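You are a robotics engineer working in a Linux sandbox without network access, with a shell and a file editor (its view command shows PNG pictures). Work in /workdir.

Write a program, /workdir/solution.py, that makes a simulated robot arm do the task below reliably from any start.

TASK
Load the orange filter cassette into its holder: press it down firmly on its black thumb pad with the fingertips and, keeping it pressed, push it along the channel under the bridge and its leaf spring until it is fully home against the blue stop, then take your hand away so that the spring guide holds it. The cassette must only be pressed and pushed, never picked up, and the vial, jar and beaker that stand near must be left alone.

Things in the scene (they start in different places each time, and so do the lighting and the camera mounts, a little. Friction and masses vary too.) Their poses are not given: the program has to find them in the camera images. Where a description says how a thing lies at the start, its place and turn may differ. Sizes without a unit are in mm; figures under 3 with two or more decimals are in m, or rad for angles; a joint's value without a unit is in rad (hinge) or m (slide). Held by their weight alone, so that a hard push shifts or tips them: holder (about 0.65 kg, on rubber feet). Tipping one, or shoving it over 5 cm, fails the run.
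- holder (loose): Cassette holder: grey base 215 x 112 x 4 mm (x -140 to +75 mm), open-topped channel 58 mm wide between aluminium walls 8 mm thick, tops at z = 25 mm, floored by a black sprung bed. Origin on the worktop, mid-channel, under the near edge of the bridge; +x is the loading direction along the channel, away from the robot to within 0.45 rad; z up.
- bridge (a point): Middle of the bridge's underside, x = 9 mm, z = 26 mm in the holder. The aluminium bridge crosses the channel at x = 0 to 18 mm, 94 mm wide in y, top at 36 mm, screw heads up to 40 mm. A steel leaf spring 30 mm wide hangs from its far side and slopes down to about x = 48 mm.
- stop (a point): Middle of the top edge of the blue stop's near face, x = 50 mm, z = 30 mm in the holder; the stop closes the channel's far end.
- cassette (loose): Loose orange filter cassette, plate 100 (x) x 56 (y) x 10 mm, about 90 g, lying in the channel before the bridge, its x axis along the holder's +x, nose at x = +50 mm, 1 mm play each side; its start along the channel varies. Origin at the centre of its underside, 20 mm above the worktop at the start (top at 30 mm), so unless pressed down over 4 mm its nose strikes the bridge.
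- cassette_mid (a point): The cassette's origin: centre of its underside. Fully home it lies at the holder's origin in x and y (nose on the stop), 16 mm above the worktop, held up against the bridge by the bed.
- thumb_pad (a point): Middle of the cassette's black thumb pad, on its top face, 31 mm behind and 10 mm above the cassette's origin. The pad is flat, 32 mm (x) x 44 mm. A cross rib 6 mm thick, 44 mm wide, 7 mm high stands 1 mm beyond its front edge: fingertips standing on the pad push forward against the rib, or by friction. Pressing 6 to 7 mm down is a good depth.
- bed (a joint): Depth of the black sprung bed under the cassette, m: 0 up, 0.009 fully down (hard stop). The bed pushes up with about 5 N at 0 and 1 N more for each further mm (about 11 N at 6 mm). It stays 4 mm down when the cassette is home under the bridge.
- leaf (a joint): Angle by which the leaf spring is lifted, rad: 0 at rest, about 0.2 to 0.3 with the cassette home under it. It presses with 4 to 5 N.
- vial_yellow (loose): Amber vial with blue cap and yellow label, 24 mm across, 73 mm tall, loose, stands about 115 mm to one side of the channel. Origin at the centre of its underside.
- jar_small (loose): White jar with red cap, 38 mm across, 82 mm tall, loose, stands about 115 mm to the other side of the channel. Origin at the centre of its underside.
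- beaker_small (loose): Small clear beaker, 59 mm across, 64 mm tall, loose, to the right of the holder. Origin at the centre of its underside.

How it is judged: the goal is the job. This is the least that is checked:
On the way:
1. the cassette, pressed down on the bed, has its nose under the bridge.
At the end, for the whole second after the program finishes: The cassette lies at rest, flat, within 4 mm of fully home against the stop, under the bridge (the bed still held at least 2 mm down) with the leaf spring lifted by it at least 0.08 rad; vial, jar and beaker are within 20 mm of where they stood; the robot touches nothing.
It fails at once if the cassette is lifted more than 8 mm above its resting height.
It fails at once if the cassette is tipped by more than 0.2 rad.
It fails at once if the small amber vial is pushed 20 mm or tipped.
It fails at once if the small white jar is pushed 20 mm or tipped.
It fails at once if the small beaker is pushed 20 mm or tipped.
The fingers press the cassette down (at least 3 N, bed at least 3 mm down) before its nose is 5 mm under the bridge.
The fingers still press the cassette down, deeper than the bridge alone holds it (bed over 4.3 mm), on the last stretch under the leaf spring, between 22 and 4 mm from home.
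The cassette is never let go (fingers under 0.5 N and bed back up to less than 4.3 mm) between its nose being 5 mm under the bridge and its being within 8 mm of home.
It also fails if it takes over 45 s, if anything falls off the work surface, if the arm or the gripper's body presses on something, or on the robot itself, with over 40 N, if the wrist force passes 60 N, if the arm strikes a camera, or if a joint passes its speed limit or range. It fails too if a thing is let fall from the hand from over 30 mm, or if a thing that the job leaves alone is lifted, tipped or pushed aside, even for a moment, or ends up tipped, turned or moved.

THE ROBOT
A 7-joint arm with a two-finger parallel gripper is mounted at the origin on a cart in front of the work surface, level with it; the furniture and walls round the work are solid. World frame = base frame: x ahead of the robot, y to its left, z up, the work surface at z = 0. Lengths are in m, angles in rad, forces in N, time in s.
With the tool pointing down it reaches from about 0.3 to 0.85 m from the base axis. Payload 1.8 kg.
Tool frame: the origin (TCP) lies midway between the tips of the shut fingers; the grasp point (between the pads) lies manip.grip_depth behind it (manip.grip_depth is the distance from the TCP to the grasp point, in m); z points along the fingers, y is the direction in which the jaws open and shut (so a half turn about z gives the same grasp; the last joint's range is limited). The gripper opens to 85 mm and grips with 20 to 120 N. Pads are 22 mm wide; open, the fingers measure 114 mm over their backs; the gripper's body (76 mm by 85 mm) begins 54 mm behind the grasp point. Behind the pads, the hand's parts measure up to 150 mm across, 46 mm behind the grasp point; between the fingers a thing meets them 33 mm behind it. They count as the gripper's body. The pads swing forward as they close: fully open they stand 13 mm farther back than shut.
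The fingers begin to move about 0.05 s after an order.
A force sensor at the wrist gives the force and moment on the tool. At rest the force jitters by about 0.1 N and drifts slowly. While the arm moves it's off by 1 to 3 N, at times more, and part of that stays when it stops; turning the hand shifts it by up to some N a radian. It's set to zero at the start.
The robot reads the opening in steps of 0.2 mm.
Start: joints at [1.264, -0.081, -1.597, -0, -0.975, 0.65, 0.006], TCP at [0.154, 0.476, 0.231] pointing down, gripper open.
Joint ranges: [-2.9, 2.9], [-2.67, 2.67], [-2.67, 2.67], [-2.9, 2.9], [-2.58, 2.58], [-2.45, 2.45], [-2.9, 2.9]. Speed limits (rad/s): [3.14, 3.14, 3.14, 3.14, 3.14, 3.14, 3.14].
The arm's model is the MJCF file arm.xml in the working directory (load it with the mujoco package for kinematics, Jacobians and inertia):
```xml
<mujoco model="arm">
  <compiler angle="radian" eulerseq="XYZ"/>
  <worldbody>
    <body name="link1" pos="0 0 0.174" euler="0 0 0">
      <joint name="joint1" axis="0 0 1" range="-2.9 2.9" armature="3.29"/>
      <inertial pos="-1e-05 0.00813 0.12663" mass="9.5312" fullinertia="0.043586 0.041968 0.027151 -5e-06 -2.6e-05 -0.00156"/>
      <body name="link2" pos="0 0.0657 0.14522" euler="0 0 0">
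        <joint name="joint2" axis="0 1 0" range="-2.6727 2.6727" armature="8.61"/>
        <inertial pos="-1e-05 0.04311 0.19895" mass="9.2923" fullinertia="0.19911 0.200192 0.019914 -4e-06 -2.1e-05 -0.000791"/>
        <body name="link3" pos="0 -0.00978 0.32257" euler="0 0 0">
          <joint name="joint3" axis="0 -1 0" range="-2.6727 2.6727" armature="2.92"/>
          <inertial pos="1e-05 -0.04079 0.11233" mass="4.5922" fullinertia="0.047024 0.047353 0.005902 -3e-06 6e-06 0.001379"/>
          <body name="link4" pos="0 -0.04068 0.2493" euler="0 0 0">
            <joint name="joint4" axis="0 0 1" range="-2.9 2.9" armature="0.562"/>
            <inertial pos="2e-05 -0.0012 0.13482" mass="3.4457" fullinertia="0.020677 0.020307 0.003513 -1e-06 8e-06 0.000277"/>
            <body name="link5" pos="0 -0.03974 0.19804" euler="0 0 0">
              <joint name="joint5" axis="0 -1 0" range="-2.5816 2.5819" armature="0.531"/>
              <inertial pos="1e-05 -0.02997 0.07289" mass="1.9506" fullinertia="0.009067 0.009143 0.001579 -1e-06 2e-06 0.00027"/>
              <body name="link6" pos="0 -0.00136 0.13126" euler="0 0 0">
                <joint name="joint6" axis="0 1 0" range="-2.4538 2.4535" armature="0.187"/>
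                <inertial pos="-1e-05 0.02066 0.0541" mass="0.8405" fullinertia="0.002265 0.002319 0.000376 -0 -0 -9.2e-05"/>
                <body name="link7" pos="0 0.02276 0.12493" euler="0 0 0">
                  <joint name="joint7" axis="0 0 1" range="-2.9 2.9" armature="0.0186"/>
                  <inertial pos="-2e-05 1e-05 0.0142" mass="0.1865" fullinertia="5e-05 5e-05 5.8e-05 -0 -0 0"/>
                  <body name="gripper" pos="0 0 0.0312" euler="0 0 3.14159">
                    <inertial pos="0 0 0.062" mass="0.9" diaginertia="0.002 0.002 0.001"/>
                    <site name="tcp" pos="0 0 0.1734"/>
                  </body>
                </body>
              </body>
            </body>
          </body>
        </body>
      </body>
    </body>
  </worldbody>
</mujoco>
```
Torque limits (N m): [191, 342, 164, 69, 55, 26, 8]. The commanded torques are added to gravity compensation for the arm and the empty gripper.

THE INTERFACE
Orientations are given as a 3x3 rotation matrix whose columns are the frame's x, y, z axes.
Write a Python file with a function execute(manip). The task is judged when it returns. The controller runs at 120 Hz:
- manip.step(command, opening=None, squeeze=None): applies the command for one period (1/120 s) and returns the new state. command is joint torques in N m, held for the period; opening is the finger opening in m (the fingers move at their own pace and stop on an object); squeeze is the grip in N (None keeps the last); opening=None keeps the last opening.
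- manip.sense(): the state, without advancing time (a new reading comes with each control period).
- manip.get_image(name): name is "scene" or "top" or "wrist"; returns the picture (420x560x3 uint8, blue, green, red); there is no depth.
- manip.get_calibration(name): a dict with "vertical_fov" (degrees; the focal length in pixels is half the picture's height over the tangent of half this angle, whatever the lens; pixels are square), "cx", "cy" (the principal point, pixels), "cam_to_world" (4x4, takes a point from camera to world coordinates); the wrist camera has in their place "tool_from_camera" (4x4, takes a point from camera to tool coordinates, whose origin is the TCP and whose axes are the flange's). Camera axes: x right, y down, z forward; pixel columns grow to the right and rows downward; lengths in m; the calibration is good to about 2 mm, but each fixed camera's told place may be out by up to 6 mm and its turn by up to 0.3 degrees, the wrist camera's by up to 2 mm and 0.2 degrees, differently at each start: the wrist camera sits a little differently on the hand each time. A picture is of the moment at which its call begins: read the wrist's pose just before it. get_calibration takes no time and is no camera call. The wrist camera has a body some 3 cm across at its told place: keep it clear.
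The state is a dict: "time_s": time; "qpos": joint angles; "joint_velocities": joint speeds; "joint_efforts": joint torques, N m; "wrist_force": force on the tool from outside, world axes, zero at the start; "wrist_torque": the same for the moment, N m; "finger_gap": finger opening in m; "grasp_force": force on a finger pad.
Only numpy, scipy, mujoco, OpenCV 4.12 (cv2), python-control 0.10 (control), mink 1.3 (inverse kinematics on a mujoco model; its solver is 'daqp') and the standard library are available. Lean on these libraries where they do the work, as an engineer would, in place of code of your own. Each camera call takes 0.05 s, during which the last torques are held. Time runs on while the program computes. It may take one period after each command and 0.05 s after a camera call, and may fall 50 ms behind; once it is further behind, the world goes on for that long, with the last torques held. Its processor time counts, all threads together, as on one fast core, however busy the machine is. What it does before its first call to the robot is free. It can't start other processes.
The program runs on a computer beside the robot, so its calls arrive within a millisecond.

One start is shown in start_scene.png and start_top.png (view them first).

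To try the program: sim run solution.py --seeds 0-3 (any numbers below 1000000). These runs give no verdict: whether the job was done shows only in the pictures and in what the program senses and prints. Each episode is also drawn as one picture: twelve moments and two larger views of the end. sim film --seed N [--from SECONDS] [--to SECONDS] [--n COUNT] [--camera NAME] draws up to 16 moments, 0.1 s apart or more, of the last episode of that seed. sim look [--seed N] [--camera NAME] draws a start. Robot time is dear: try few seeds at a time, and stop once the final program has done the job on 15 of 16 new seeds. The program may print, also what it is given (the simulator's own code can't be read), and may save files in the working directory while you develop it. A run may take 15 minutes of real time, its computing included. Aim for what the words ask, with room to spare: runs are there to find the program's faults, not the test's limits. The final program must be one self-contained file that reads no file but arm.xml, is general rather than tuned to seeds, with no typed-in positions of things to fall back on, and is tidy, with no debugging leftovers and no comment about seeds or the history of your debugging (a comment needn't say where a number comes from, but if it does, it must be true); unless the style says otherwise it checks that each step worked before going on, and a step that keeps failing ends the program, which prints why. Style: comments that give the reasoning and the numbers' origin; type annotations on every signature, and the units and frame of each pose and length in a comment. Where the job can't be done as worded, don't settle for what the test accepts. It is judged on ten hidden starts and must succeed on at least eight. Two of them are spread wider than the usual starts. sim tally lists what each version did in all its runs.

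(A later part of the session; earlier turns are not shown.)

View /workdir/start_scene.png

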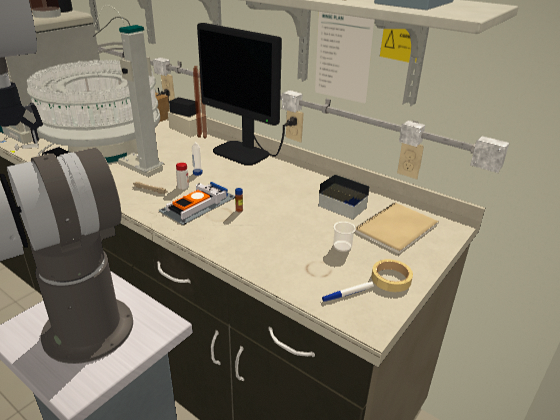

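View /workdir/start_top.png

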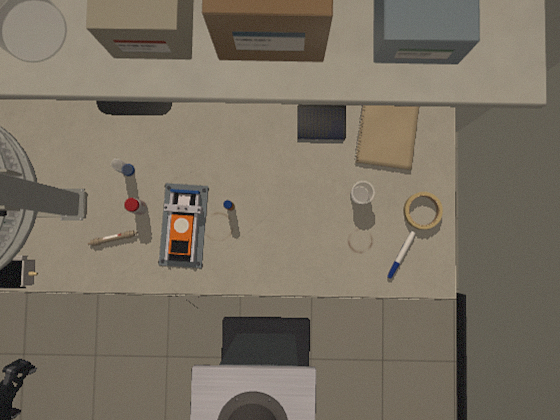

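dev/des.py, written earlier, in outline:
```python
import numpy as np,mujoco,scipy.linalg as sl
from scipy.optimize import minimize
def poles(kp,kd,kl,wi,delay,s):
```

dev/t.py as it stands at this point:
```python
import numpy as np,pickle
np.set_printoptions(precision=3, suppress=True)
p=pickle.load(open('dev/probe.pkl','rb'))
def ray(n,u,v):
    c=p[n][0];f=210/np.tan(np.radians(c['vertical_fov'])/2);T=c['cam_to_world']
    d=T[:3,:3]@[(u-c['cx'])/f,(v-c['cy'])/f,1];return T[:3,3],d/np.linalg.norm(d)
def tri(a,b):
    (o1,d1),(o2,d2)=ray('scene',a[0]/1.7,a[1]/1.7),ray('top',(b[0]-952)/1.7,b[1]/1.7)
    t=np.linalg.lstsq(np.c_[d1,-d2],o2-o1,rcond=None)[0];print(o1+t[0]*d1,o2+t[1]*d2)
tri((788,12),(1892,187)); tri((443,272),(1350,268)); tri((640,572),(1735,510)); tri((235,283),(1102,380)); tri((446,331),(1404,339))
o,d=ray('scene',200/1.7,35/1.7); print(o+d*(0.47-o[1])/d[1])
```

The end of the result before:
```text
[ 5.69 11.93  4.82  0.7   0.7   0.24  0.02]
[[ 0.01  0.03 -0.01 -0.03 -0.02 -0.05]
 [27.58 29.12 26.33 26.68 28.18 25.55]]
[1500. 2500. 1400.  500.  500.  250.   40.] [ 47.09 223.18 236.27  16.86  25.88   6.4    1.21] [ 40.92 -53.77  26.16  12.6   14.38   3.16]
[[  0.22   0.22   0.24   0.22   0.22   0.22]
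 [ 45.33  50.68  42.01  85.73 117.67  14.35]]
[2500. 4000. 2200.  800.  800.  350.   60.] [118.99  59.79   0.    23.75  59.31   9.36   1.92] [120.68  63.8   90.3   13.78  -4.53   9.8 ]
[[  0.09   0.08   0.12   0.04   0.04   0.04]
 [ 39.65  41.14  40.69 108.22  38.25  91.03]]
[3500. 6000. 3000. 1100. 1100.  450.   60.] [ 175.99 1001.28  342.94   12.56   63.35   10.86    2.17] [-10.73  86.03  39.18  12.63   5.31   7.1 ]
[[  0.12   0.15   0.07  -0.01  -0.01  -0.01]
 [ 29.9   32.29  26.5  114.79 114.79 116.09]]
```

```bash
cd /workdir; cat > dev/des2.py <<'E'
from des import *
kp=np.array([1800,3000,1500,500,500,250,30.])
def g(x): return np.exp(x[:7]),np.r_[x[7:13]*B[:6]*10,0]
def f(x):
    r=rep(kp,*g(x),4)[0]; return np.log(np.exp(-40*r).sum())/40
from scipy.optimize import differential_evolution as de
bd=[(np.log(b*10),np.log(b*70)) for b in B]+[(-1,4)]*6
r=de(f,bd,maxiter=60,popsize=6,seed=0,polish=False,workers=4,updating='deferred')
print(*g(r.x));print(rep(kp,*g(r.x),4))
for kd,kl in (([110,200,90,18,18,7,1],[50,80,40,8,8,3,0]),([100,160,60,18,18,7,1],[60,120,60,8,8,3,0])):
  print(rep(kp,np.array(kd,float),np.array(kl,float),4))
E
OMP_NUM_THREADS=1 PYTHONPATH=dev python dev/des2.py
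```

```text
[128.91 459.78  93.2   11.62  28.35   7.44   1.3 ] [ 21.01 -20.02  18.08   7.07   8.42   2.99   0.  ]
[[  0.31   0.31   0.31   0.3    0.3    0.3 ]
 [330.03 330.25 330.08 336.4  336.62 336.45]]
[[  0.26   0.25   0.3    0.3    0.3    0.3 ]
 [ 42.44  49.16  64.35 336.27 336.48 336.31]]
[[  0.23   0.21   0.24   0.28   0.26   0.3 ]
 [ 43.54  39.68  36.8   38.56  36.69 336.31]]
```

```bash
cd /workdir; cat > solution.py <<'E'
"""Load the filter cassette: press it down on its thumb pad and slide it home.

Plan: find the cassette in the top camera; measure its nose and the blue stop with
the wrist camera; feel for the pad with the shut fingertips; press; push along the
channel until the stop is felt; check by eye, both before and after letting go.

Units are m, rad, N and s. Points and vectors are in the world (robot base) frame
unless a comment says otherwise. A "yaw" is an angle about world z from world x.
"""
from collections import deque
from dataclasses import dataclass
from typing import Any, Callable, Iterator, TypeVar

import cv2
import mink
import mujoco
import numpy as np

T = TypeVar("T")

DT = 1 / 120                      # s, control period
UP = np.array([0.0, 0.0, 1.0])    # world z
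TRIES = 3                         # attempts at a step before giving up

# Geometry from the task description, m.
CASSETTE_SIZE = np.array([0.100, 0.056])  # along and across the channel
TOP_Z = 0.030          # world z of the resting cassette's top and of the stop's top
HOME_TOP_Z = 0.026     # world z of the cassette's top when the bridge holds it
NOSE_TO_PAD = 0.081    # the pad's middle lies this far behind the nose
RIB_PLAY = 0.006       # 22 mm fingers in the middle of the pad can slip this far to the rib
PRESS_DEPTH = 0.0065   # between the 4.3 mm needed and the bed's hard stop at 9 mm

# World z of the TCP for wrist pictures, m: the whole cassette shows past the shut
# fingers, and the fingertips clear the 82 mm jar by nearly 5 cm.
LOOK_Z = 0.130

TOUCH_FORCE = 3.0      # N, above the sensor's error and below the bed's 5 N preload
PUSH_LIMIT = 13.0      # N
STOP_RISE = 3.0        # N
HOME_GAP = 0.0015      # m, nose-to-stop gap taken as home (a wrist pixel is 0.4 to 0.7 mm)


class StepFailed(Exception):
    """A step's check did not pass; the message says why."""


def retry(step: Callable[[], T]) -> T:
    """Run a step that is safe to repeat until it passes; the last failure is raised."""
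    for _ in range(TRIES - 1):
        try:
            return step()
        except StepFailed as why:
            print(f"Trying again: {why}")
    return step()


def heading(yaw: float) -> np.ndarray:
    """Level world unit vector at this yaw (rad)."""
    return np.array([np.cos(yaw), np.sin(yaw), 0.0])


def pointing_down(yaw: float) -> np.ndarray:
    """World-from-tool rotation with the fingers down and tool x at this yaw (rad)."""
    return np.column_stack([heading(yaw), heading(yaw - np.pi / 2), -UP])


# ------------------------------------------------------------------------ arm


class Arm:
    """Tracks TCP poses: mink gives the joint reference, a joint PID the torques."""

    # A fit to logged motion showed elastic joints (first mode near 5 Hz) whose angle is
    # read on the link and whose speed is read on the motor. Both speeds are therefore
    # damped; on the fitted model these gains give damping ratios of 0.25 or more.
    KP = np.array([1800.0, 3000.0, 1500.0, 500.0, 500.0, 250.0, 30.0])  # N m/rad
    KD_MOTOR = np.array([110.0, 200.0, 90.0, 18.0, 18.0, 7.0, 1.0])     # N m s/rad
    KD_LINK = np.array([50.0, 80.0, 40.0, 8.0, 8.0, 3.0, 0.0])          # N m s/rad
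    INTEGRAL_RATE = 4.0                                                 # 1/s
    # About 90 % of the fitted dry friction (so it never drives a joint), and the viscous.
    DRY = np.array([7.1, 13.8, 8.8, 2.4, 2.2, 0.83, 0.32])              # N m
    VISCOUS = np.array([5.2, 5.5, 3.5, 1.2, 1.2, 0.46, 0.22])           # N m s/rad
    MAX_TORQUE = np.array([95.0, 170.0, 80.0, 35.0, 27.0, 13.0, 4.0])   # N m, half the limits

    def __init__(self, manip: Any) -> None:
        self.model = mujoco.MjModel.from_xml_path("arm.xml")
        self.data = mujoco.MjData(self.model)
        self.reference = mink.Configuration(self.model)
        self.task = mink.FrameTask("tcp", "site", position_cost=1.0, orientation_cost=0.3)
        self.manip = manip
        self.state = manip.sense()
        self.reference.update(self.state["qpos"])
        self.speed = np.zeros(7)       # rad/s, reference joint speeds
        self.link_speed = np.zeros(7)  # rad/s, from differences of the joint angles
        self.integral = np.zeros(7)    # rad
        self.force_zero = np.zeros(3)  # N, world axes
        self.forces: deque[np.ndarray] = deque([self.state["wrist_force"]], maxlen=36)
        pose = self.pose()
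        self.target = pose[:3, 3]      # m, world: the commanded TCP
        self.rotation = mink.SO3.from_matrix(pose[:3, :3])  # commanded world-from-tool

    def pose(self) -> np.ndarray:
        """Measured world-from-tool transform (4x4, m)."""
        self.data.qpos[:] = self.state["qpos"]
        mujoco.mj_kinematics(self.model, self.data)
        pose = np.eye(4)
        pose[:3, :3] = self.data.site("tcp").xmat.reshape(3, 3)
        pose[:3, 3] = self.data.site("tcp").xpos
        return pose

    def tcp(self) -> np.ndarray:
        """Measured TCP (m, world)."""
        return self.pose()[:3, 3]

    def force(self) -> np.ndarray:
        """Force on the tool since the last tare (N, world axes), averaged over 0.07 s."""
        return np.mean(list(self.forces)[-8:], axis=0) - self.force_zero

    def tare(self) -> None:
        """Zero the force at rest: moving and turning the hand shifts it by some N."""
        self.hold(0.5)
        self.force_zero = np.mean(self.forces, axis=0)

    def step(self, target: np.ndarray) -> None:
        """One control period towards a TCP target (m, world), with the fingers shut."""
        self.target = target
        self.task.set_target(mink.SE3.from_rotation_and_translation(self.rotation, target))
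        error = self.reference.q - self.state["qpos"]
        speed = mink.solve_ik(self.reference, [self.task], DT, "daqp", damping=1e-6)
        self.reference.integrate_inplace(speed, DT)
        # The clip (rad/s^2) keeps an abrupt halt on contact from jolting the arm.
        acceleration = np.clip((speed - self.speed) / DT, -3.0, 3.0)
        self.speed = speed
        inertial = np.zeros(7)
        mujoco.mj_makeM(self.model, self.reference.data)
        mujoco.mj_mulM(self.model, self.reference.data, inertial, acceleration)
        self.integral += self.INTEGRAL_RATE * DT * error
        torque = (inertial + self.KP * (error + self.integral)
                  + self.KD_MOTOR * (speed - self.state["joint_velocities"])
                  + self.KD_LINK * (speed - self.link_speed)
                  + self.DRY * np.tanh(speed / 0.002) + self.VISCOUS * speed)
        before = self.state
        self.state = self.manip.step(np.clip(torque, -self.MAX_TORQUE, self.MAX_TORQUE), opening=0.0)
        elapsed = max(self.state["time_s"] - before["time_s"], DT)
        self.link_speed = (self.state["qpos"] - before["qpos"]) / elapsed
        self.forces.append(self.state["wrist_force"])

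    def hold(self, seconds: float) -> None:
        """Stay at the present target."""
        for _ in range(round(seconds / DT)):
            self.step(self.target)

    def move(self, goal: np.ndarray, seconds: float, yaw: float | None = None) -> None:
        """Minimum-jerk straight move to a TCP goal (m, world), turning to yaw (rad) if given."""
        start, start_rotation = self.target, self.rotation
        turn = np.zeros(3)  # rad, rotation vector in the tool frame
        if yaw is not None:
            turn = mink.SO3.from_matrix(pointing_down(yaw)).minus(start_rotation)
        for u in np.linspace(0.0, 1.0, round(seconds / DT) + 1)[1:]:
            share = u**3 * (10 - 15 * u + 6 * u**2)
            self.rotation = start_rotation.plus(share * turn)
            self.step(start + share * (goal - start))

    def glide(self, goal: np.ndarray, speed: float) -> Iterator[None]:
        """Go straight to a TCP goal (m, world) at a steady speed (m/s).

        Yields after each period so that the caller can watch the force and break off.
        """
        start = self.target
        length = np.linalg.norm(goal - start)
        ramp = 0.2  # s, about one period of the first mode, which then stays quiet
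        gone, time = 0.0, 0.0
        while gone < length:
            time += DT
            braking = np.sqrt(2 * (length - gone) / (speed * ramp))
            gone = min(length, gone + speed * DT * min(1.0, time / ramp, braking))
            self.step(start + (goal - start) * gone / length)
            yield


# --------------------------------------------------------------------- vision


@dataclass
class Picture:
    """A camera image with what is needed to project world points into it."""

    image: np.ndarray         # blue, green, red
    intrinsics: np.ndarray    # 3x3, pixels
    cam_to_world: np.ndarray  # 4x4, m


def take_picture(arm: Arm, camera: str) -> Picture:
    """Take a picture; the arm must be at rest, since its torques are held meanwhile."""
    calibration = arm.manip.get_calibration(camera)
    if camera == "wrist":
        cam_to_world = arm.pose() @ calibration["tool_from_camera"]
    else:
        cam_to_world = calibration["cam_to_world"]
    image = arm.manip.get_image(camera)
    focal = image.shape[0] / 2 / np.tan(np.radians(calibration["vertical_fov"]) / 2)
    intrinsics = np.array([[focal, 0, calibration["cx"]], [0, focal, calibration["cy"]], [0, 0, 1]])
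    return Picture(image, intrinsics, np.asarray(cam_to_world))


class PlanView:
    """A picture redrawn to scale on a level plane, in hue, saturation and value.

    The plane passes through `middle` (m, world). Columns run along `yaw` (rad) and rows
    to its left, as far as `reach` (m, along and across) each way, at `pixel` m apiece.
    """

    def __init__(self, picture: Picture, middle: np.ndarray, yaw: float,
                 reach: tuple[float, float], pixel: float) -> None:
        self.yaw, self.pixel = yaw, pixel
        along, left = heading(yaw), heading(yaw + np.pi / 2)
        corner = middle - reach[0] * along - reach[1] * left
        self.pixel_to_world = np.column_stack([pixel * along, pixel * left, corner])
        plane = np.vstack([self.pixel_to_world, [0, 0, 1]])
        homography = picture.intrinsics @ (np.linalg.inv(picture.cam_to_world) @ plane)[:3]
        size = (round(2 * reach[0] / pixel) + 1, round(2 * reach[1] / pixel) + 1)
        warped = cv2.warpPerspective(picture.image, homography, size,
                                     flags=cv2.INTER_LINEAR | cv2.WARP_INVERSE_MAP)
        self.hsv = cv2.cvtColor(warped, cv2.COLOR_BGR2HSV)

    def world(self, column: float, row: float) -> np.ndarray:
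        """The point (m, world) at a pixel of this view."""
        return self.pixel_to_world @ [column, row, 1.0]

    # Hue and saturation survive the hand's shadow; the floor on the value shuts out the
    # noise of the black pad and bed. OpenCV's hue runs from 0 to 180.
    def orange(self, saturation: int = 150) -> np.ndarray:
        """Mask of the cassette's colour."""
        return cv2.inRange(self.hsv, (5, saturation, 55), (24, 255, 255))

    def blue(self) -> np.ndarray:
        """Mask of the stop's colour."""
        return cv2.inRange(self.hsv, (95, 110, 40), (125, 255, 255))


def outlines(mask: np.ndarray) -> list[np.ndarray]:
    """Outer contours (pixels) of a mask's blobs, with pinholes closed."""
    closed = cv2.morphologyEx(mask, cv2.MORPH_CLOSE, np.ones((3, 3), np.uint8))
    return list(cv2.findContours(closed, cv2.RETR_EXTERNAL, cv2.CHAIN_APPROX_SIMPLE)[0])


def find_cassette(view: PlanView, tolerance: float) -> tuple[np.ndarray, float]:
    """Middle of the nose's top edge (m, world) and the cassette's yaw (rad).

    Takes the orange blob that best fits the cassette's outline, to within `tolerance`
    (m). Several saturations are tried because the light's tint changes between starts.
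    """
    best = None
    for saturation in (130, 150, 170):
        for outline in outlines(view.orange(saturation)):
            centre, sides, degrees = cv2.minAreaRect(outline)
            misfit = np.abs(np.sort(sides)[::-1] * view.pixel - CASSETTE_SIZE).max()
            if misfit < tolerance and cv2.contourArea(cv2.convexHull(outline)) > 0.8 * np.prod(sides):
                tolerance = misfit
                best = centre, view.yaw + np.radians(degrees + 90 * (sides[0] < sides[1]))
    if best is None:
        raise StepFailed("no orange shape of the cassette's size is in view")
    centre, axis = best
    yaw = (axis + np.pi / 2) % np.pi - np.pi / 2  # loading is away from the robot
    return view.world(*centre) + CASSETTE_SIZE[0] / 2 * heading(yaw), yaw


def find_stop(picture: Picture, guess: np.ndarray, yaw: float) -> np.ndarray:
    """Middle of the stop's near top edge (m, world), near `guess` (m, world, same height)."""
    # 55 mm to each side leaves out the vial's blue cap, 115 mm from the channel.
    view = PlanView(picture, guess, yaw, (0.045, 0.055), 0.0005)
    blobs = outlines(view.blue())
    if not blobs:
        raise StepFailed("the blue stop is not in view")
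    mask = np.zeros(view.hsv.shape[:2], np.uint8)
    cv2.drawContours(mask, [max(blobs, key=cv2.contourArea)], 0, 1, cv2.FILLED)
    rows = np.flatnonzero(mask.any(axis=1))
    # The stop spans the 58 mm channel and is narrower than the 112 mm base.
    if not 0.055 < len(rows) * view.pixel < 0.105:
        raise StepFailed("the blue shape in view is not the size of the stop")
    return view.world(np.median(mask[rows].argmax(axis=1)), rows.mean())


def measure_gap(arm: Arm, stop: np.ndarray, yaw: float, nose_z: float) -> float:
    """Gap (m) from the nose, whose top is at world height `nose_z` (m), to the stop.

    `stop` (m, world) is where the stop was last seen. It is found afresh in the same
    picture, so neither the camera's calibration nor a shifted holder spoils the result.
    """
    arm.hold(0.3)
    picture = take_picture(arm, "wrist")
    stop = find_stop(picture, stop, yaw)
    view = PlanView(picture, np.append(stop[:2], nose_z), yaw, (0.028, 0.028), 0.0005)
    # The nose shows on both sides of the 30 mm leaf spring, beyond the bridge.
    mask = cv2.morphologyEx(view.orange(130), cv2.MORPH_OPEN, np.ones((3, 3), np.uint8))
    rows = np.flatnonzero(mask.any(axis=1))
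    if len(rows) * view.pixel < 0.008:
        raise StepFailed("the cassette's nose does not show beyond the bridge")
    front = mask.shape[1] - 1 - np.median(mask[rows, ::-1].argmax(axis=1))
    return float((stop - view.world(front, rows.mean())) @ heading(yaw))


# ----------------------------------------------------------------------- task


def look_down_on(arm: Arm, point: np.ndarray, yaw: float) -> None:
    """Bring the wrist camera plumb above a point (m, world), tool x at `yaw` (rad).

    From there an upright face at that point is seen edge on and cannot be mistaken
    for part of the top.
    """
    camera = np.asarray(arm.manip.get_calibration("wrist")["tool_from_camera"])[:3, 3]  # m, tool
    goal = np.append((point - pointing_down(yaw) @ camera)[:2], LOOK_Z)
    arm.move(goal, 0.8 + np.linalg.norm(goal - arm.target) / 0.2, yaw)
    arm.hold(0.4)
    if np.linalg.norm(arm.tcp() - goal) > 0.005:
        raise StepFailed("the arm did not reach the viewing pose")


def spot_cassette(arm: Arm) -> tuple[np.ndarray, float]:
    """Rough nose (m, world) and yaw (rad), searched over the arm's reach in the top camera."""
    middle = np.array([0.575, 0.0, TOP_Z])  # m, world: half way across the 0.3 to 0.85 m reach
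    view = PlanView(take_picture(arm, "top"), middle, 0.0, (0.30, 0.50), 0.00125)
    return find_cassette(view, tolerance=0.012)  # about five of this camera's pixels


def survey(arm: Arm, nose: np.ndarray, yaw: float) -> tuple[np.ndarray, np.ndarray, float]:
    """From a rough nose (m, world) and yaw (rad): the nose, the stop and the channel's yaw."""
    look_down_on(arm, nose, yaw)
    middle = nose - CASSETTE_SIZE[0] / 2 * heading(yaw)
    view = PlanView(take_picture(arm, "wrist"), middle, yaw, (0.075, 0.050), 0.0005)
    nose, yaw = find_cassette(view, tolerance=0.004)
    # The holder's layout puts the stop 50 to 90 mm ahead of a nose that is short of the bridge.
    guess = nose + 0.075 * heading(yaw)
    look_down_on(arm, guess, yaw)
    stop = find_stop(take_picture(arm, "wrist"), guess, yaw)
    ahead, aside = (stop - nose) @ heading(yaw), (stop - nose) @ heading(yaw + np.pi / 2)
    if not 0.045 < ahead < 0.100 or abs(aside) > 0.004:
        raise StepFailed(f"the stop seems {ahead * 1e3:.0f} mm ahead of the nose "
                         f"and {aside * 1e3:.0f} mm aside, which does not fit the holder")
    # The line from the cassette's middle to the stop is the longest baseline for the yaw.
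    return nose, stop, yaw + np.arctan2(aside, ahead + CASSETTE_SIZE[0] / 2)


def press(arm: Arm, nose: np.ndarray, yaw: float) -> None:
    """Feel for the pad behind `nose` (m, world), then press the cassette down."""
    pad = nose - NOSE_TO_PAD * heading(yaw)
    # The hand comes down over the channel only, with its flat side to the 7 mm rib.
    arm.move(pad + 0.060 * UP, 1.2, yaw)
    arm.move(pad + 0.011 * UP, 1.0)
    arm.tare()
    if arm.state["finger_gap"] > 0.002:
        raise StepFailed("the fingers are not shut")
    for _ in arm.glide(pad - 0.005 * UP, 0.006):
        if arm.force()[2] > TOUCH_FORCE:
            break
    else:
        raise StepFailed("the fingers felt no pad")
    touch_z = arm.tcp()[2]
    if abs(touch_z - TOP_Z) > 0.003:  # the rib is 7 mm higher, the walls 5 mm lower
        raise StepFailed(f"the fingers touched at z = {touch_z * 1e3:.1f} mm, which is not the pad")
    arm.move(np.append(pad[:2], touch_z - PRESS_DEPTH), 1.0)
    arm.hold(0.6)
    # The bed should answer with about 11 N.
    if abs(arm.tcp()[2] - arm.target[2]) > 0.001 or not 6.0 < arm.force()[2] < 18.0:
        raise StepFailed(f"the bed did not give as it should ({arm.force()[2]:.1f} N)")


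def push_home(arm: Arm, nose: np.ndarray, stop: np.ndarray, yaw: float) -> None:
    """Slide the pressed cassette from `nose` to `stop` (m, world), keeping its depth."""
    along = heading(yaw)
    home = arm.target + (stop - nose)  # m, world: the TCP at home if the fingers do not slip
    for _ in arm.glide(home - 0.005 * along, 0.018):
        if -arm.force() @ along > PUSH_LIMIT:
            raise StepFailed("the cassette jammed on its way")
    sliding = -arm.force() @ along
    for _ in arm.glide(home + (RIB_PLAY + 0.003) * along, 0.004):
        if -arm.force() @ along > min(sliding + 5, PUSH_LIMIT):
            break
    print("gap", measure_gap(arm, stop, yaw, arm.target[2]), sliding, (arm.tcp() - home) @ along)


def let_go(arm: Arm) -> None:
    """Lift the hand straight up to the viewing height."""
    arm.move(arm.target + 0.015 * UP, 1.2)
    arm.move(np.append(arm.target[:2], LOOK_Z), 1.2)


def execute(manip: Any) -> None:
    """Load the cassette, or withdraw and print why that could not be done."""
    arm = Arm(manip)
    try:
        rough_nose, rough_yaw = retry(lambda: spot_cassette(arm))
        nose, stop, yaw = retry(lambda: survey(arm, rough_nose, rough_yaw))
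        print(rough_nose, rough_yaw, nose, stop, yaw)
        try:
            press(arm, nose, yaw)
            push_home(arm, nose, stop, yaw)
        finally:
            let_go(arm)
        look_down_on(arm, stop, yaw)
        gap = retry(lambda: measure_gap(arm, stop, yaw, HOME_TOP_Z))
        print(f"Loaded: the nose is {gap * 1e3:.1f} mm from the stop.")
    except StepFailed as why:
        print(f"Stopped: {why}.")
E
cat > dev/tail.py <<'E'

import pickle
_exec=execute; _LOG=[]; _PICS=[]; _S={}
_step=Arm.step
def _s(self,t):
    _step(self,t); _LOG.append(np.r_[self.state['time_s'],t,self.tcp(),self.state['wrist_force']-self.force_zero,self.state['finger_gap'],self.state['qpos']])
Arm.step=_s
_tp=take_picture
def take_picture(a,c):
    p=_tp(a,c); _PICS.append((a.state['time_s'],p.image,p.intrinsics,p.cam_to_world)); return p
_sv=survey
def survey(*a):
    r=_sv(*a); _S['s']=r; return r
def execute(manip):
    try: _exec(manip)
    finally:
        n=_S['s'][0] if _S else np.random.rand(3)
        f=f'dev/r_{int(n[0]*1000)}_{int(n[1]*1000)}.pkl'; print(f)
        pickle.dump((np.array(_LOG),_PICS,_S.get('s')),open(f,'wb'))
E
cat > dev/plot.py <<'E'
import sys,pickle,numpy as np,cv2, matplotlib; matplotlib.use('Agg'); import matplotlib.pyplot as P
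fs=sys.argv[1:];f,a=P.subplots(4,len(fs),figsize=(min(19,9*len(fs)),12),squeeze=False);rows=[]
for i,fn in enumerate(fs):
    L,pics,(nose,stop,yaw)=pickle.load(open(fn,'rb'));c,s=np.cos(yaw),np.sin(yaw);R=np.array([[c,-s,0],[s,c,0],[0,0,1]])
    t=L[:,0];k=L[:,3]<0.043;X=(L[:,4:7]-stop)@R*1e3+[81,0,0];F=L[:,7:10]@R
    a[0,i].plot(t,(L[:,4:7]-L[:,1:4])@R*1e3);a[0,i].set_title(fn)
    a[1,i].plot(t[k],F[k]);a[2,i].plot(t[k],np.clip(X[k],-12,12));kk=k&(X[:,2]<-3);a[3,i].plot(X[kk,0],F[kk])
    for b in a[:,i]: b.grid()
    rows.append(np.hstack([p[1] for p in pics[1:3]+pics[-2:]]))
P.tight_layout();P.savefig('p.png');cv2.imwrite('m.png',np.vstack(rows))
E
for s in $(seq 6 35); do sim look --seed $s --camera top >/dev/null; done
cat > dev/toptest.py <<'E'
import sys;sys.path.insert(0,'.')
from solution import *
import pickle,glob,time
c=pickle.load(open('dev/probe.pkl','rb'))['top'][0];f=210/np.tan(np.radians(c['vertical_fov'])/2);K=np.array([[f,0,c['cx']],[0,f,c['cy']],[0,0,1]])
ims=[]
for i in list(range(1,7))+list(range(9,39)):
    im=cv2.imread(f'pics/look_{i}.png');t=time.process_time()
    v=PlanView(Picture(im,K,c['cam_to_world']),np.array([.575,0,.03]),0,(.3,.5),.00125)
    ok=[]
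    for tol in (.002,.004,.006,.012):
        try: r=find_cassette(v,tol);ok.append(tol)
        except StepFailed: pass
    print(i,ok[:1],r[0].round(3),round(r[1],2),round(time.process_time()-t,3));ims.append(im[100:300,100:420])
cv2.imwrite('m.png',np.vstack([np.hstack(ims[i:i+6]) for i in range(0,36,6)]))
E
python dev/toptest.py
```

View /workdir/m.png

```text
1 [0.004] [ 0.616 -0.026  0.03 ] -0.44 0.048
2 [0.004] [0.635 0.157 0.03 ] 0.43 0.037
3 [0.002] [0.656 0.028 0.03 ] -0.34 0.017
4 [0.002] [ 0.568 -0.073  0.03 ] 0.09 0.017
5 [0.002] [0.571 0.031 0.03 ] -0.35 0.018
6 [0.002] [0.508 0.06  0.03 ] -0.17 0.017
9 [0.002] [ 0.598 -0.117  0.03 ] -0.13 0.017
10 [0.002] [0.613 0.044 0.03 ] -0.22 0.016
11 [0.002] [0.524 0.102 0.03 ] 0.29 0.017
12 [0.002] [ 0.625 -0.068  0.03 ] 0.24 0.016
13 [0.002] [0.554 0.067 0.03 ] -0.29 0.016
14 [0.004] [0.536 0.013 0.03 ] -0.43 0.016
15 [0.002] [0.536 0.081 0.03 ] -0.32 0.018
16 [0.002] [0.608 0.164 0.03 ] -0.19 0.017
17 [0.004] [ 0.589 -0.046  0.03 ] 0.35 0.017
18 [0.002] [0.652 0.069 0.03 ] -0.4 0.018
19 [0.002] [ 0.597 -0.033  0.03 ] -0.13 0.018
20 [0.002] [ 0.616 -0.092  0.03 ] -0.09 0.018
21 [0.002] [ 0.638 -0.051  0.03 ] -0.37 0.016
22 [0.002] [0.619 0.131 0.03 ] -0.37 0.017
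23 [0.002] [ 0.57 -0.07  0.03] 0.04 0.018
24 [0.002] [ 0.557 -0.06   0.03 ] -0.39 0.017
25 [0.002] [0.524 0.007 0.03 ] 0.13 0.017
26 [0.002] [0.607 0.156 0.03 ] -0.37 0.017
27 [0.004] [ 0.624 -0.054  0.03 ] 0.0 0.017
28 [0.002] [ 0.58  -0.085  0.03 ] -0.14 0.016
29 [0.002] [0.621 0.047 0.03 ] 0.2 0.017
30 [0.002] [ 0.625 -0.114  0.03 ] -0.17 0.016
31 [0.004] [0.515 0.174 0.03 ] -0.4 0.016
32 [0.002] [ 0.52  -0.038  0.03 ] -0.21 0.017
33 [0.002] [ 0.546 -0.019  0.03 ] 0.06 0.016
34 [0.002] [ 0.632 -0.074  0.03 ] -0.03 0.017
35 [0.002] [ 0.569 -0.062  0.03 ] -0.15 0.016
36 [0.002] [ 0.523 -0.047  0.03 ] -0.21 0.016
37 [0.002] [0.588 0.149 0.03 ] 0.17 0.017
38 [0.002] [ 0.53 -0.04  0.03] 0.4 0.017
```

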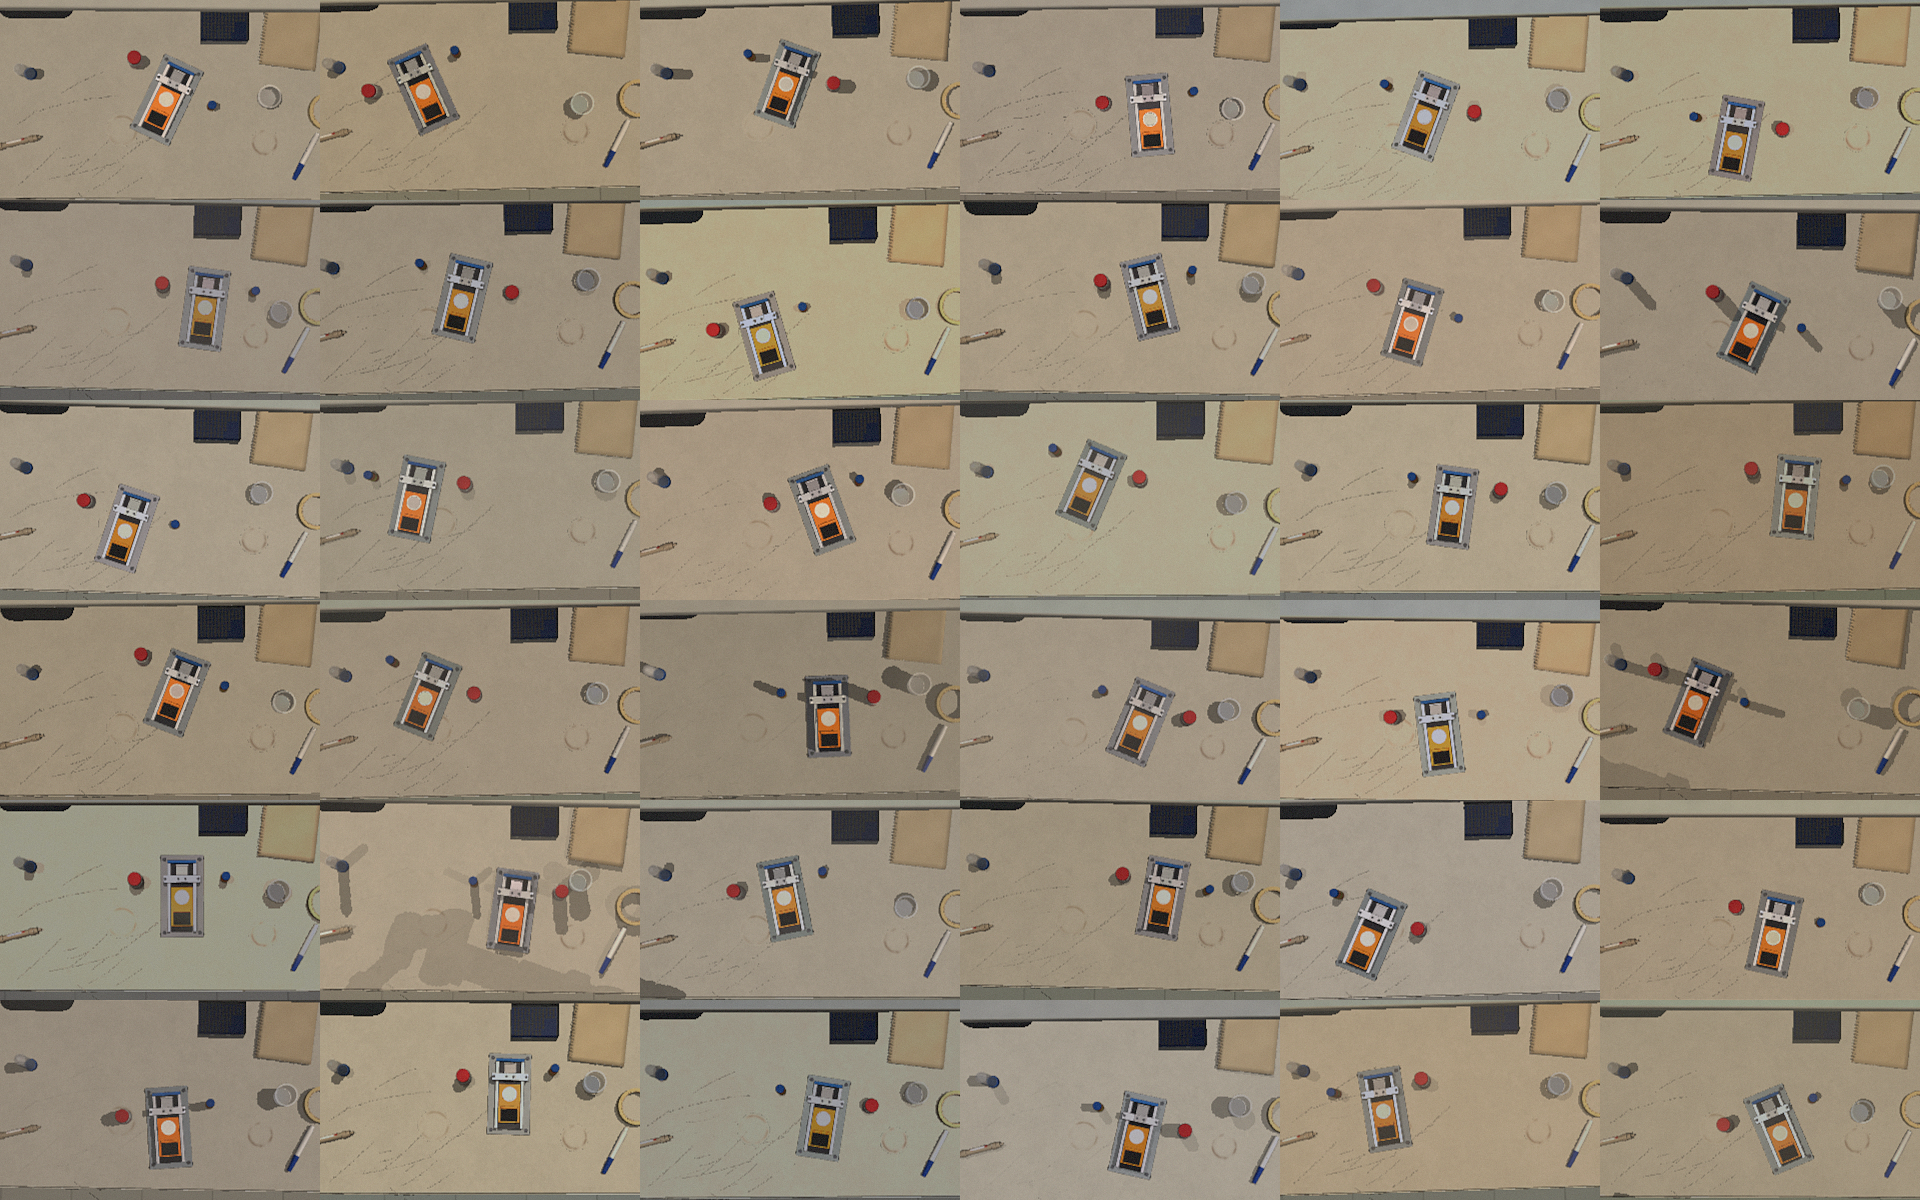

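```bash
cd /workdir; python - <<'E'
s=open('solution.py').read()
def R(a,b):
    global s
    assert a in s,a
    s=s.replace(a,b)
R('''# World z of the TCP for wrist pictures, m: the whole cassette shows past the shut
# fingers, and the fingertips clear the 82 mm jar by nearly 5 cm.
LOOK_Z = 0.130
''','''# World z of the TCP for wrist pictures, m. From the first the whole cassette shows past
# the shut fingers, which clear the 82 mm jar on the way in. The second is used only over
# the channel: it clears the bridge's screws by 35 mm and keeps the wrist below the shelf.
FAR_LOOK_Z = 0.130
NEAR_LOOK_Z = 0.075
''')
R('(5, saturation, 55), (24, 255, 255)','(3, saturation, 55), (30, 255, 255)')
R('point: np.ndarray, yaw: float) -> None:\n    """Bring the wrist camera plumb above a point (m, world), tool x at `yaw` (rad).\n\n    From there an upright face at that point is seen edge on and cannot be mistaken\n    for part of the top.','point: np.ndarray, yaw: float, tcp_z: float) -> None:\n    """Bring the wrist camera plumb above a point (m, world), tool x at `yaw` (rad).\n\n    The TCP ends at world height `tcp_z` (m). From there an upright face at the point is\n    seen edge on and cannot be mistaken for part of the top.')
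R('[:2], LOOK_Z)\n    arm.move(goal','[:2], tcp_z)\n    arm.move(goal')
R('look_down_on(arm, nose, yaw)','look_down_on(arm, nose, yaw, FAR_LOOK_Z)')
R('look_down_on(arm, guess, yaw)','look_down_on(arm, guess, yaw, NEAR_LOOK_Z)')
R('look_down_on(arm, stop, yaw)','look_down_on(arm, stop, yaw, NEAR_LOOK_Z)')
R('[:2], LOOK_Z), 1.2','[:2], NEAR_LOOK_Z), 0.9')
R('''    # The hand comes down over the channel only, with its flat side to the 7 mm rib.
    arm.move(pad + 0.060 * UP, 1.2, yaw)''','''    # The hand comes straight down, square to the channel, so as to miss the rib.
    arm.move(np.append(pad[:2], NEAR_LOOK_Z), 1.2, yaw)''')
open('solution.py','w').write(s)
E
python dev/toptest.py | awk '{print $2}' | sort | uniq -c
python - <<'E'
import sys;sys.path.insert(0,'.')
from solution import *
class M:
    def sense(s): return dict(time_s=0,qpos=np.array([1.264,-.08,-1.6,0,-.975,.65,0]),joint_velocities=np.zeros(7),wrist_force=np.zeros(3))
    def step(s,t,opening): s.t=t; return dict(s.sense(),qpos=a.reference.q,joint_velocities=a.speed)
import time
for goal in ([.64,0,.13],[.72,0,.075],[.40,-.15,.13]):
    m=M();a=Arm(m);t=time.process_time();a.move(np.array(goal),3,0.4);print((time.process_time()-t)/360,a.tcp(),a.data.xpos[5:8].round(3),a.reference.q.round(2))
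E
cat solution.py dev/tail.py > dev/logged.py; sim run dev/logged.py --seeds 0
```

```text
     30 [0.002]
      6 [0.004]
0.0007227389166666666 [6.40000000e-01 2.03244741e-13 1.30000000e-01] [[ 0.558 -0.022  0.562]
 [ 0.64  -0.023  0.46 ]
 [ 0.64   0.     0.335]] [ 0.    0.36 -1.34 -0.   -0.76  0.67 -0.4 ]
0.00018750539444444456 [7.2000000e-01 1.3171499e-13 7.5000000e-02] [[ 0.632 -0.022  0.501]
 [ 0.72  -0.023  0.405]
 [ 0.72   0.     0.28 ]] [ 0.    0.63 -1.11 -0.   -0.66  0.74 -0.4 ]
0.00018739572777777764 [ 0.4  -0.15  0.13] [[ 0.337 -0.15   0.577]
 [ 0.392 -0.171  0.46 ]
 [ 0.4   -0.15   0.335]] [-0.35 -0.24 -1.93 -0.   -0.98  0.47 -0.75]
seed 0: ran (24.6 s)
  peaks (forces smoothed over 0.04 s; joint_speed as a share of its limit): {'wrist_N': 13.31, 'joint_speed': 0.23}
  printed:
    [ 0.61585851 -0.02568111  0.03      ] -0.4377913258017827 [ 0.61119034 -0.02680841  0.03      ] [ 0.66382636 -0.05117051  0.03      ] -0.4354765151214978
    gap 0.0005000000000000071 4.3516806609027805 0.008907727482540475
    Loaded: the nose is 1.0 mm from the stop.
    dev/r_611_-26.pkl
seed 0 drawn, picture: /workdir/pics/film_5_0.png
1 run
```

```bash
cd /workdir; python dev/plot.py dev/r_611_-26.pkl
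```

View /workdir/p.png

View /workdir/m.png

View /workdir/pics/film_5_0.png

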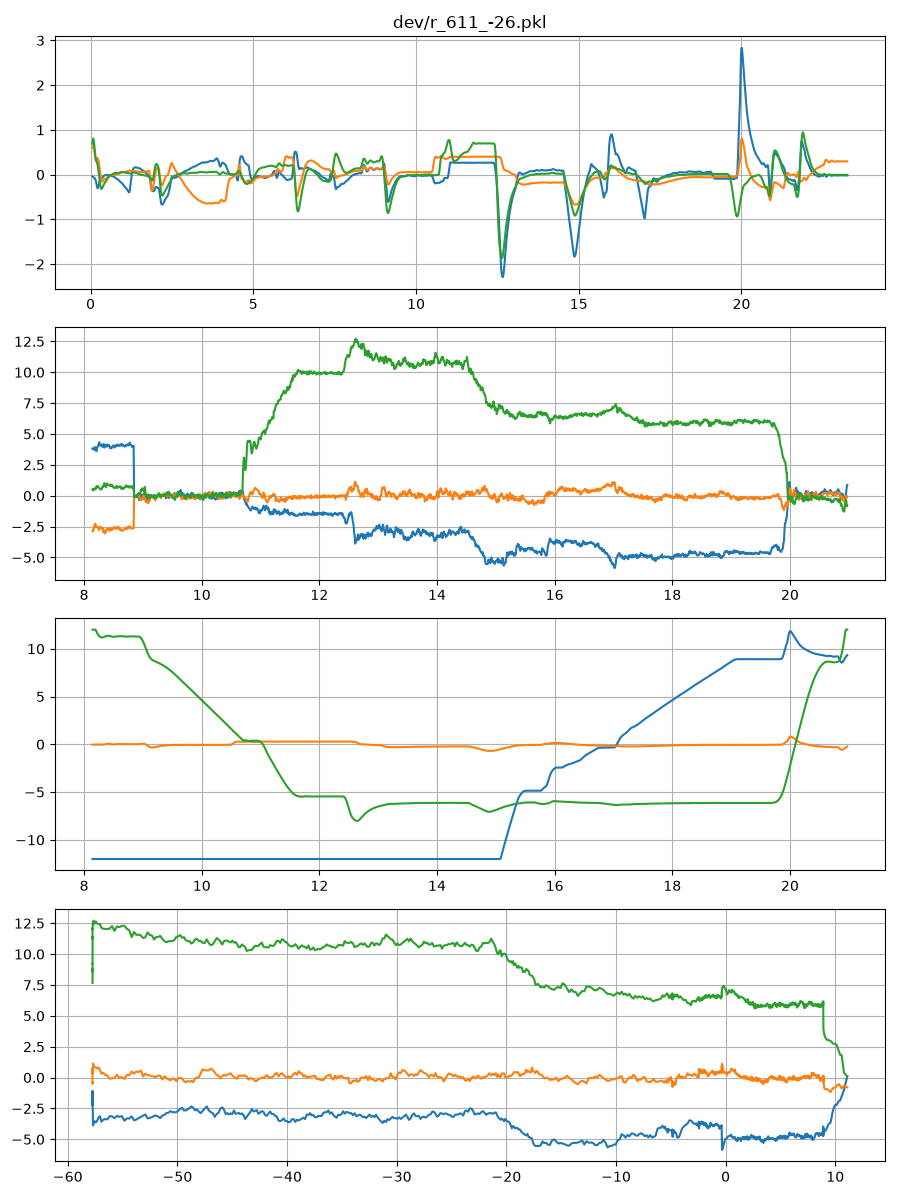

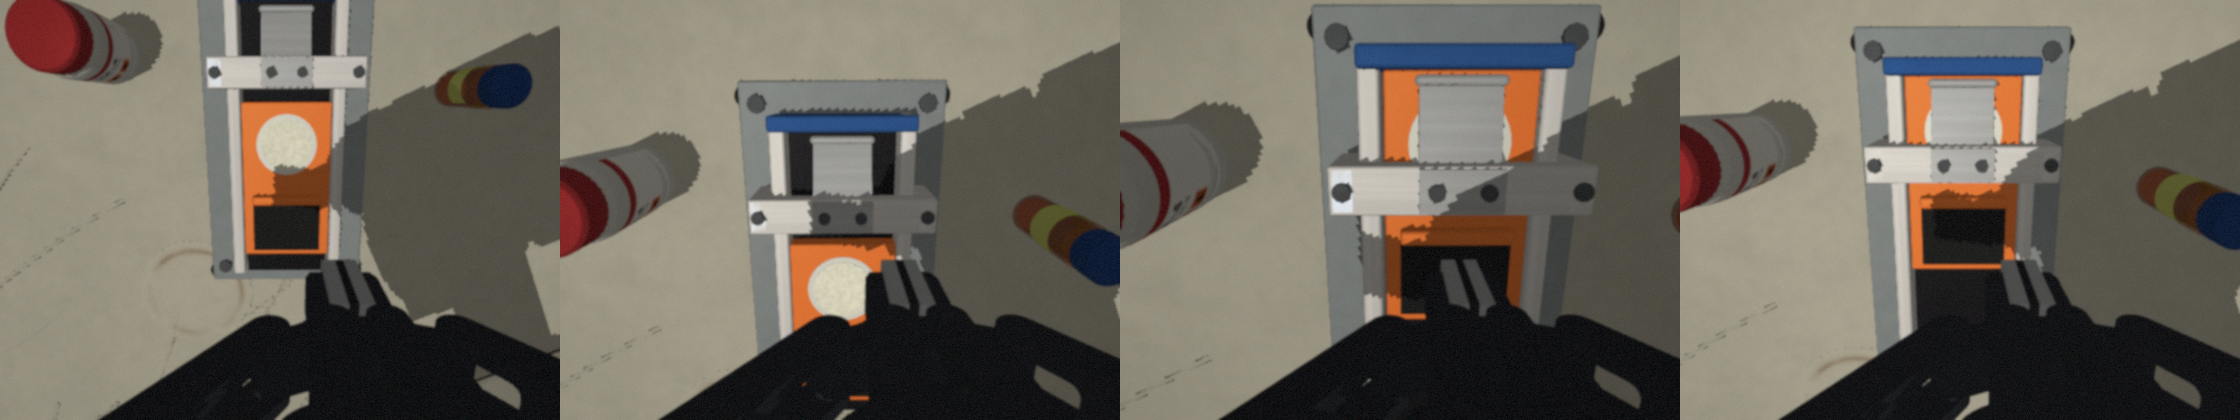

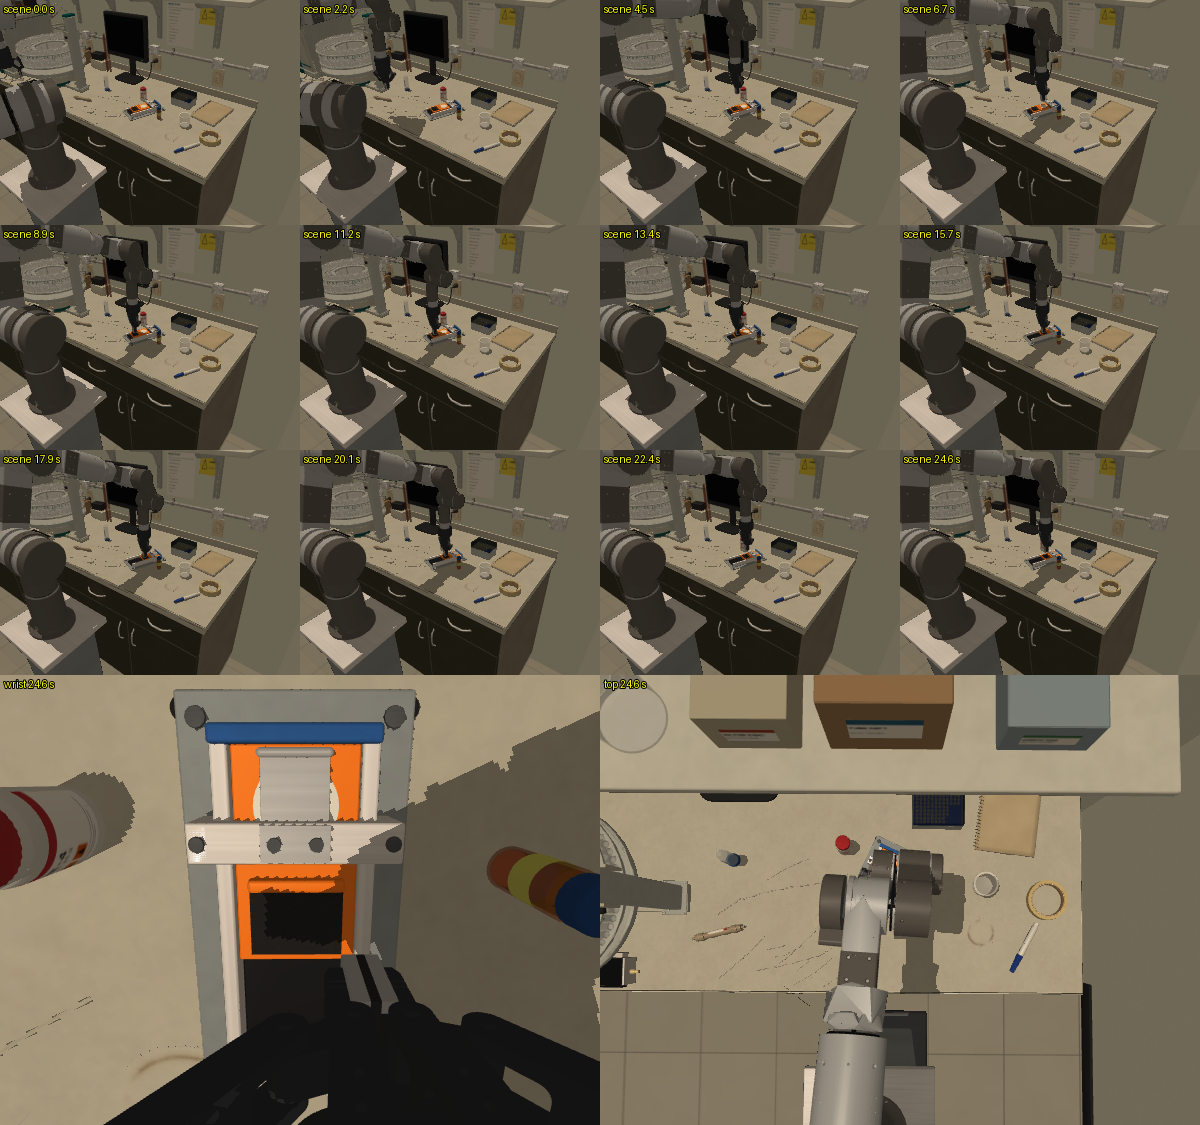

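```bash
cd /workdir; cat > dev/shift.py <<'E'
import sys;sys.path.insert(0,'.')
from solution import *
import pickle
for fn in sys.argv[1:]:
    L,pics,(nose,stop,yaw)=pickle.load(open(fn,'rb'));out=[]
    for p in pics[2:]:
        s=find_stop(Picture(*p[1:]),stop,yaw);print(fn,p[0],((s-stop)@pointing_down(yaw)*1e3).round(1))
    for p in pics[1:]:
        v=PlanView(Picture(*p[1:]),stop-.06*heading(yaw)-.004*UP,yaw,(.11,.04),.00025);out.append(cv2.cvtColor(v.hsv,cv2.COLOR_HSV2BGR))
    cv2.imwrite('m.png',np.vstack(out))
E
python dev/shift.py dev/r_611_-26.pkl
```

View /workdir/m.png

```text
dev/r_611_-26.pkl 6.0917 [-0.   0.3  0. ]
dev/r_611_-26.pkl 19.4917 [ 9.5 -0.   0. ]
dev/r_611_-26.pkl 23.25 [10. -0.  0.]
```

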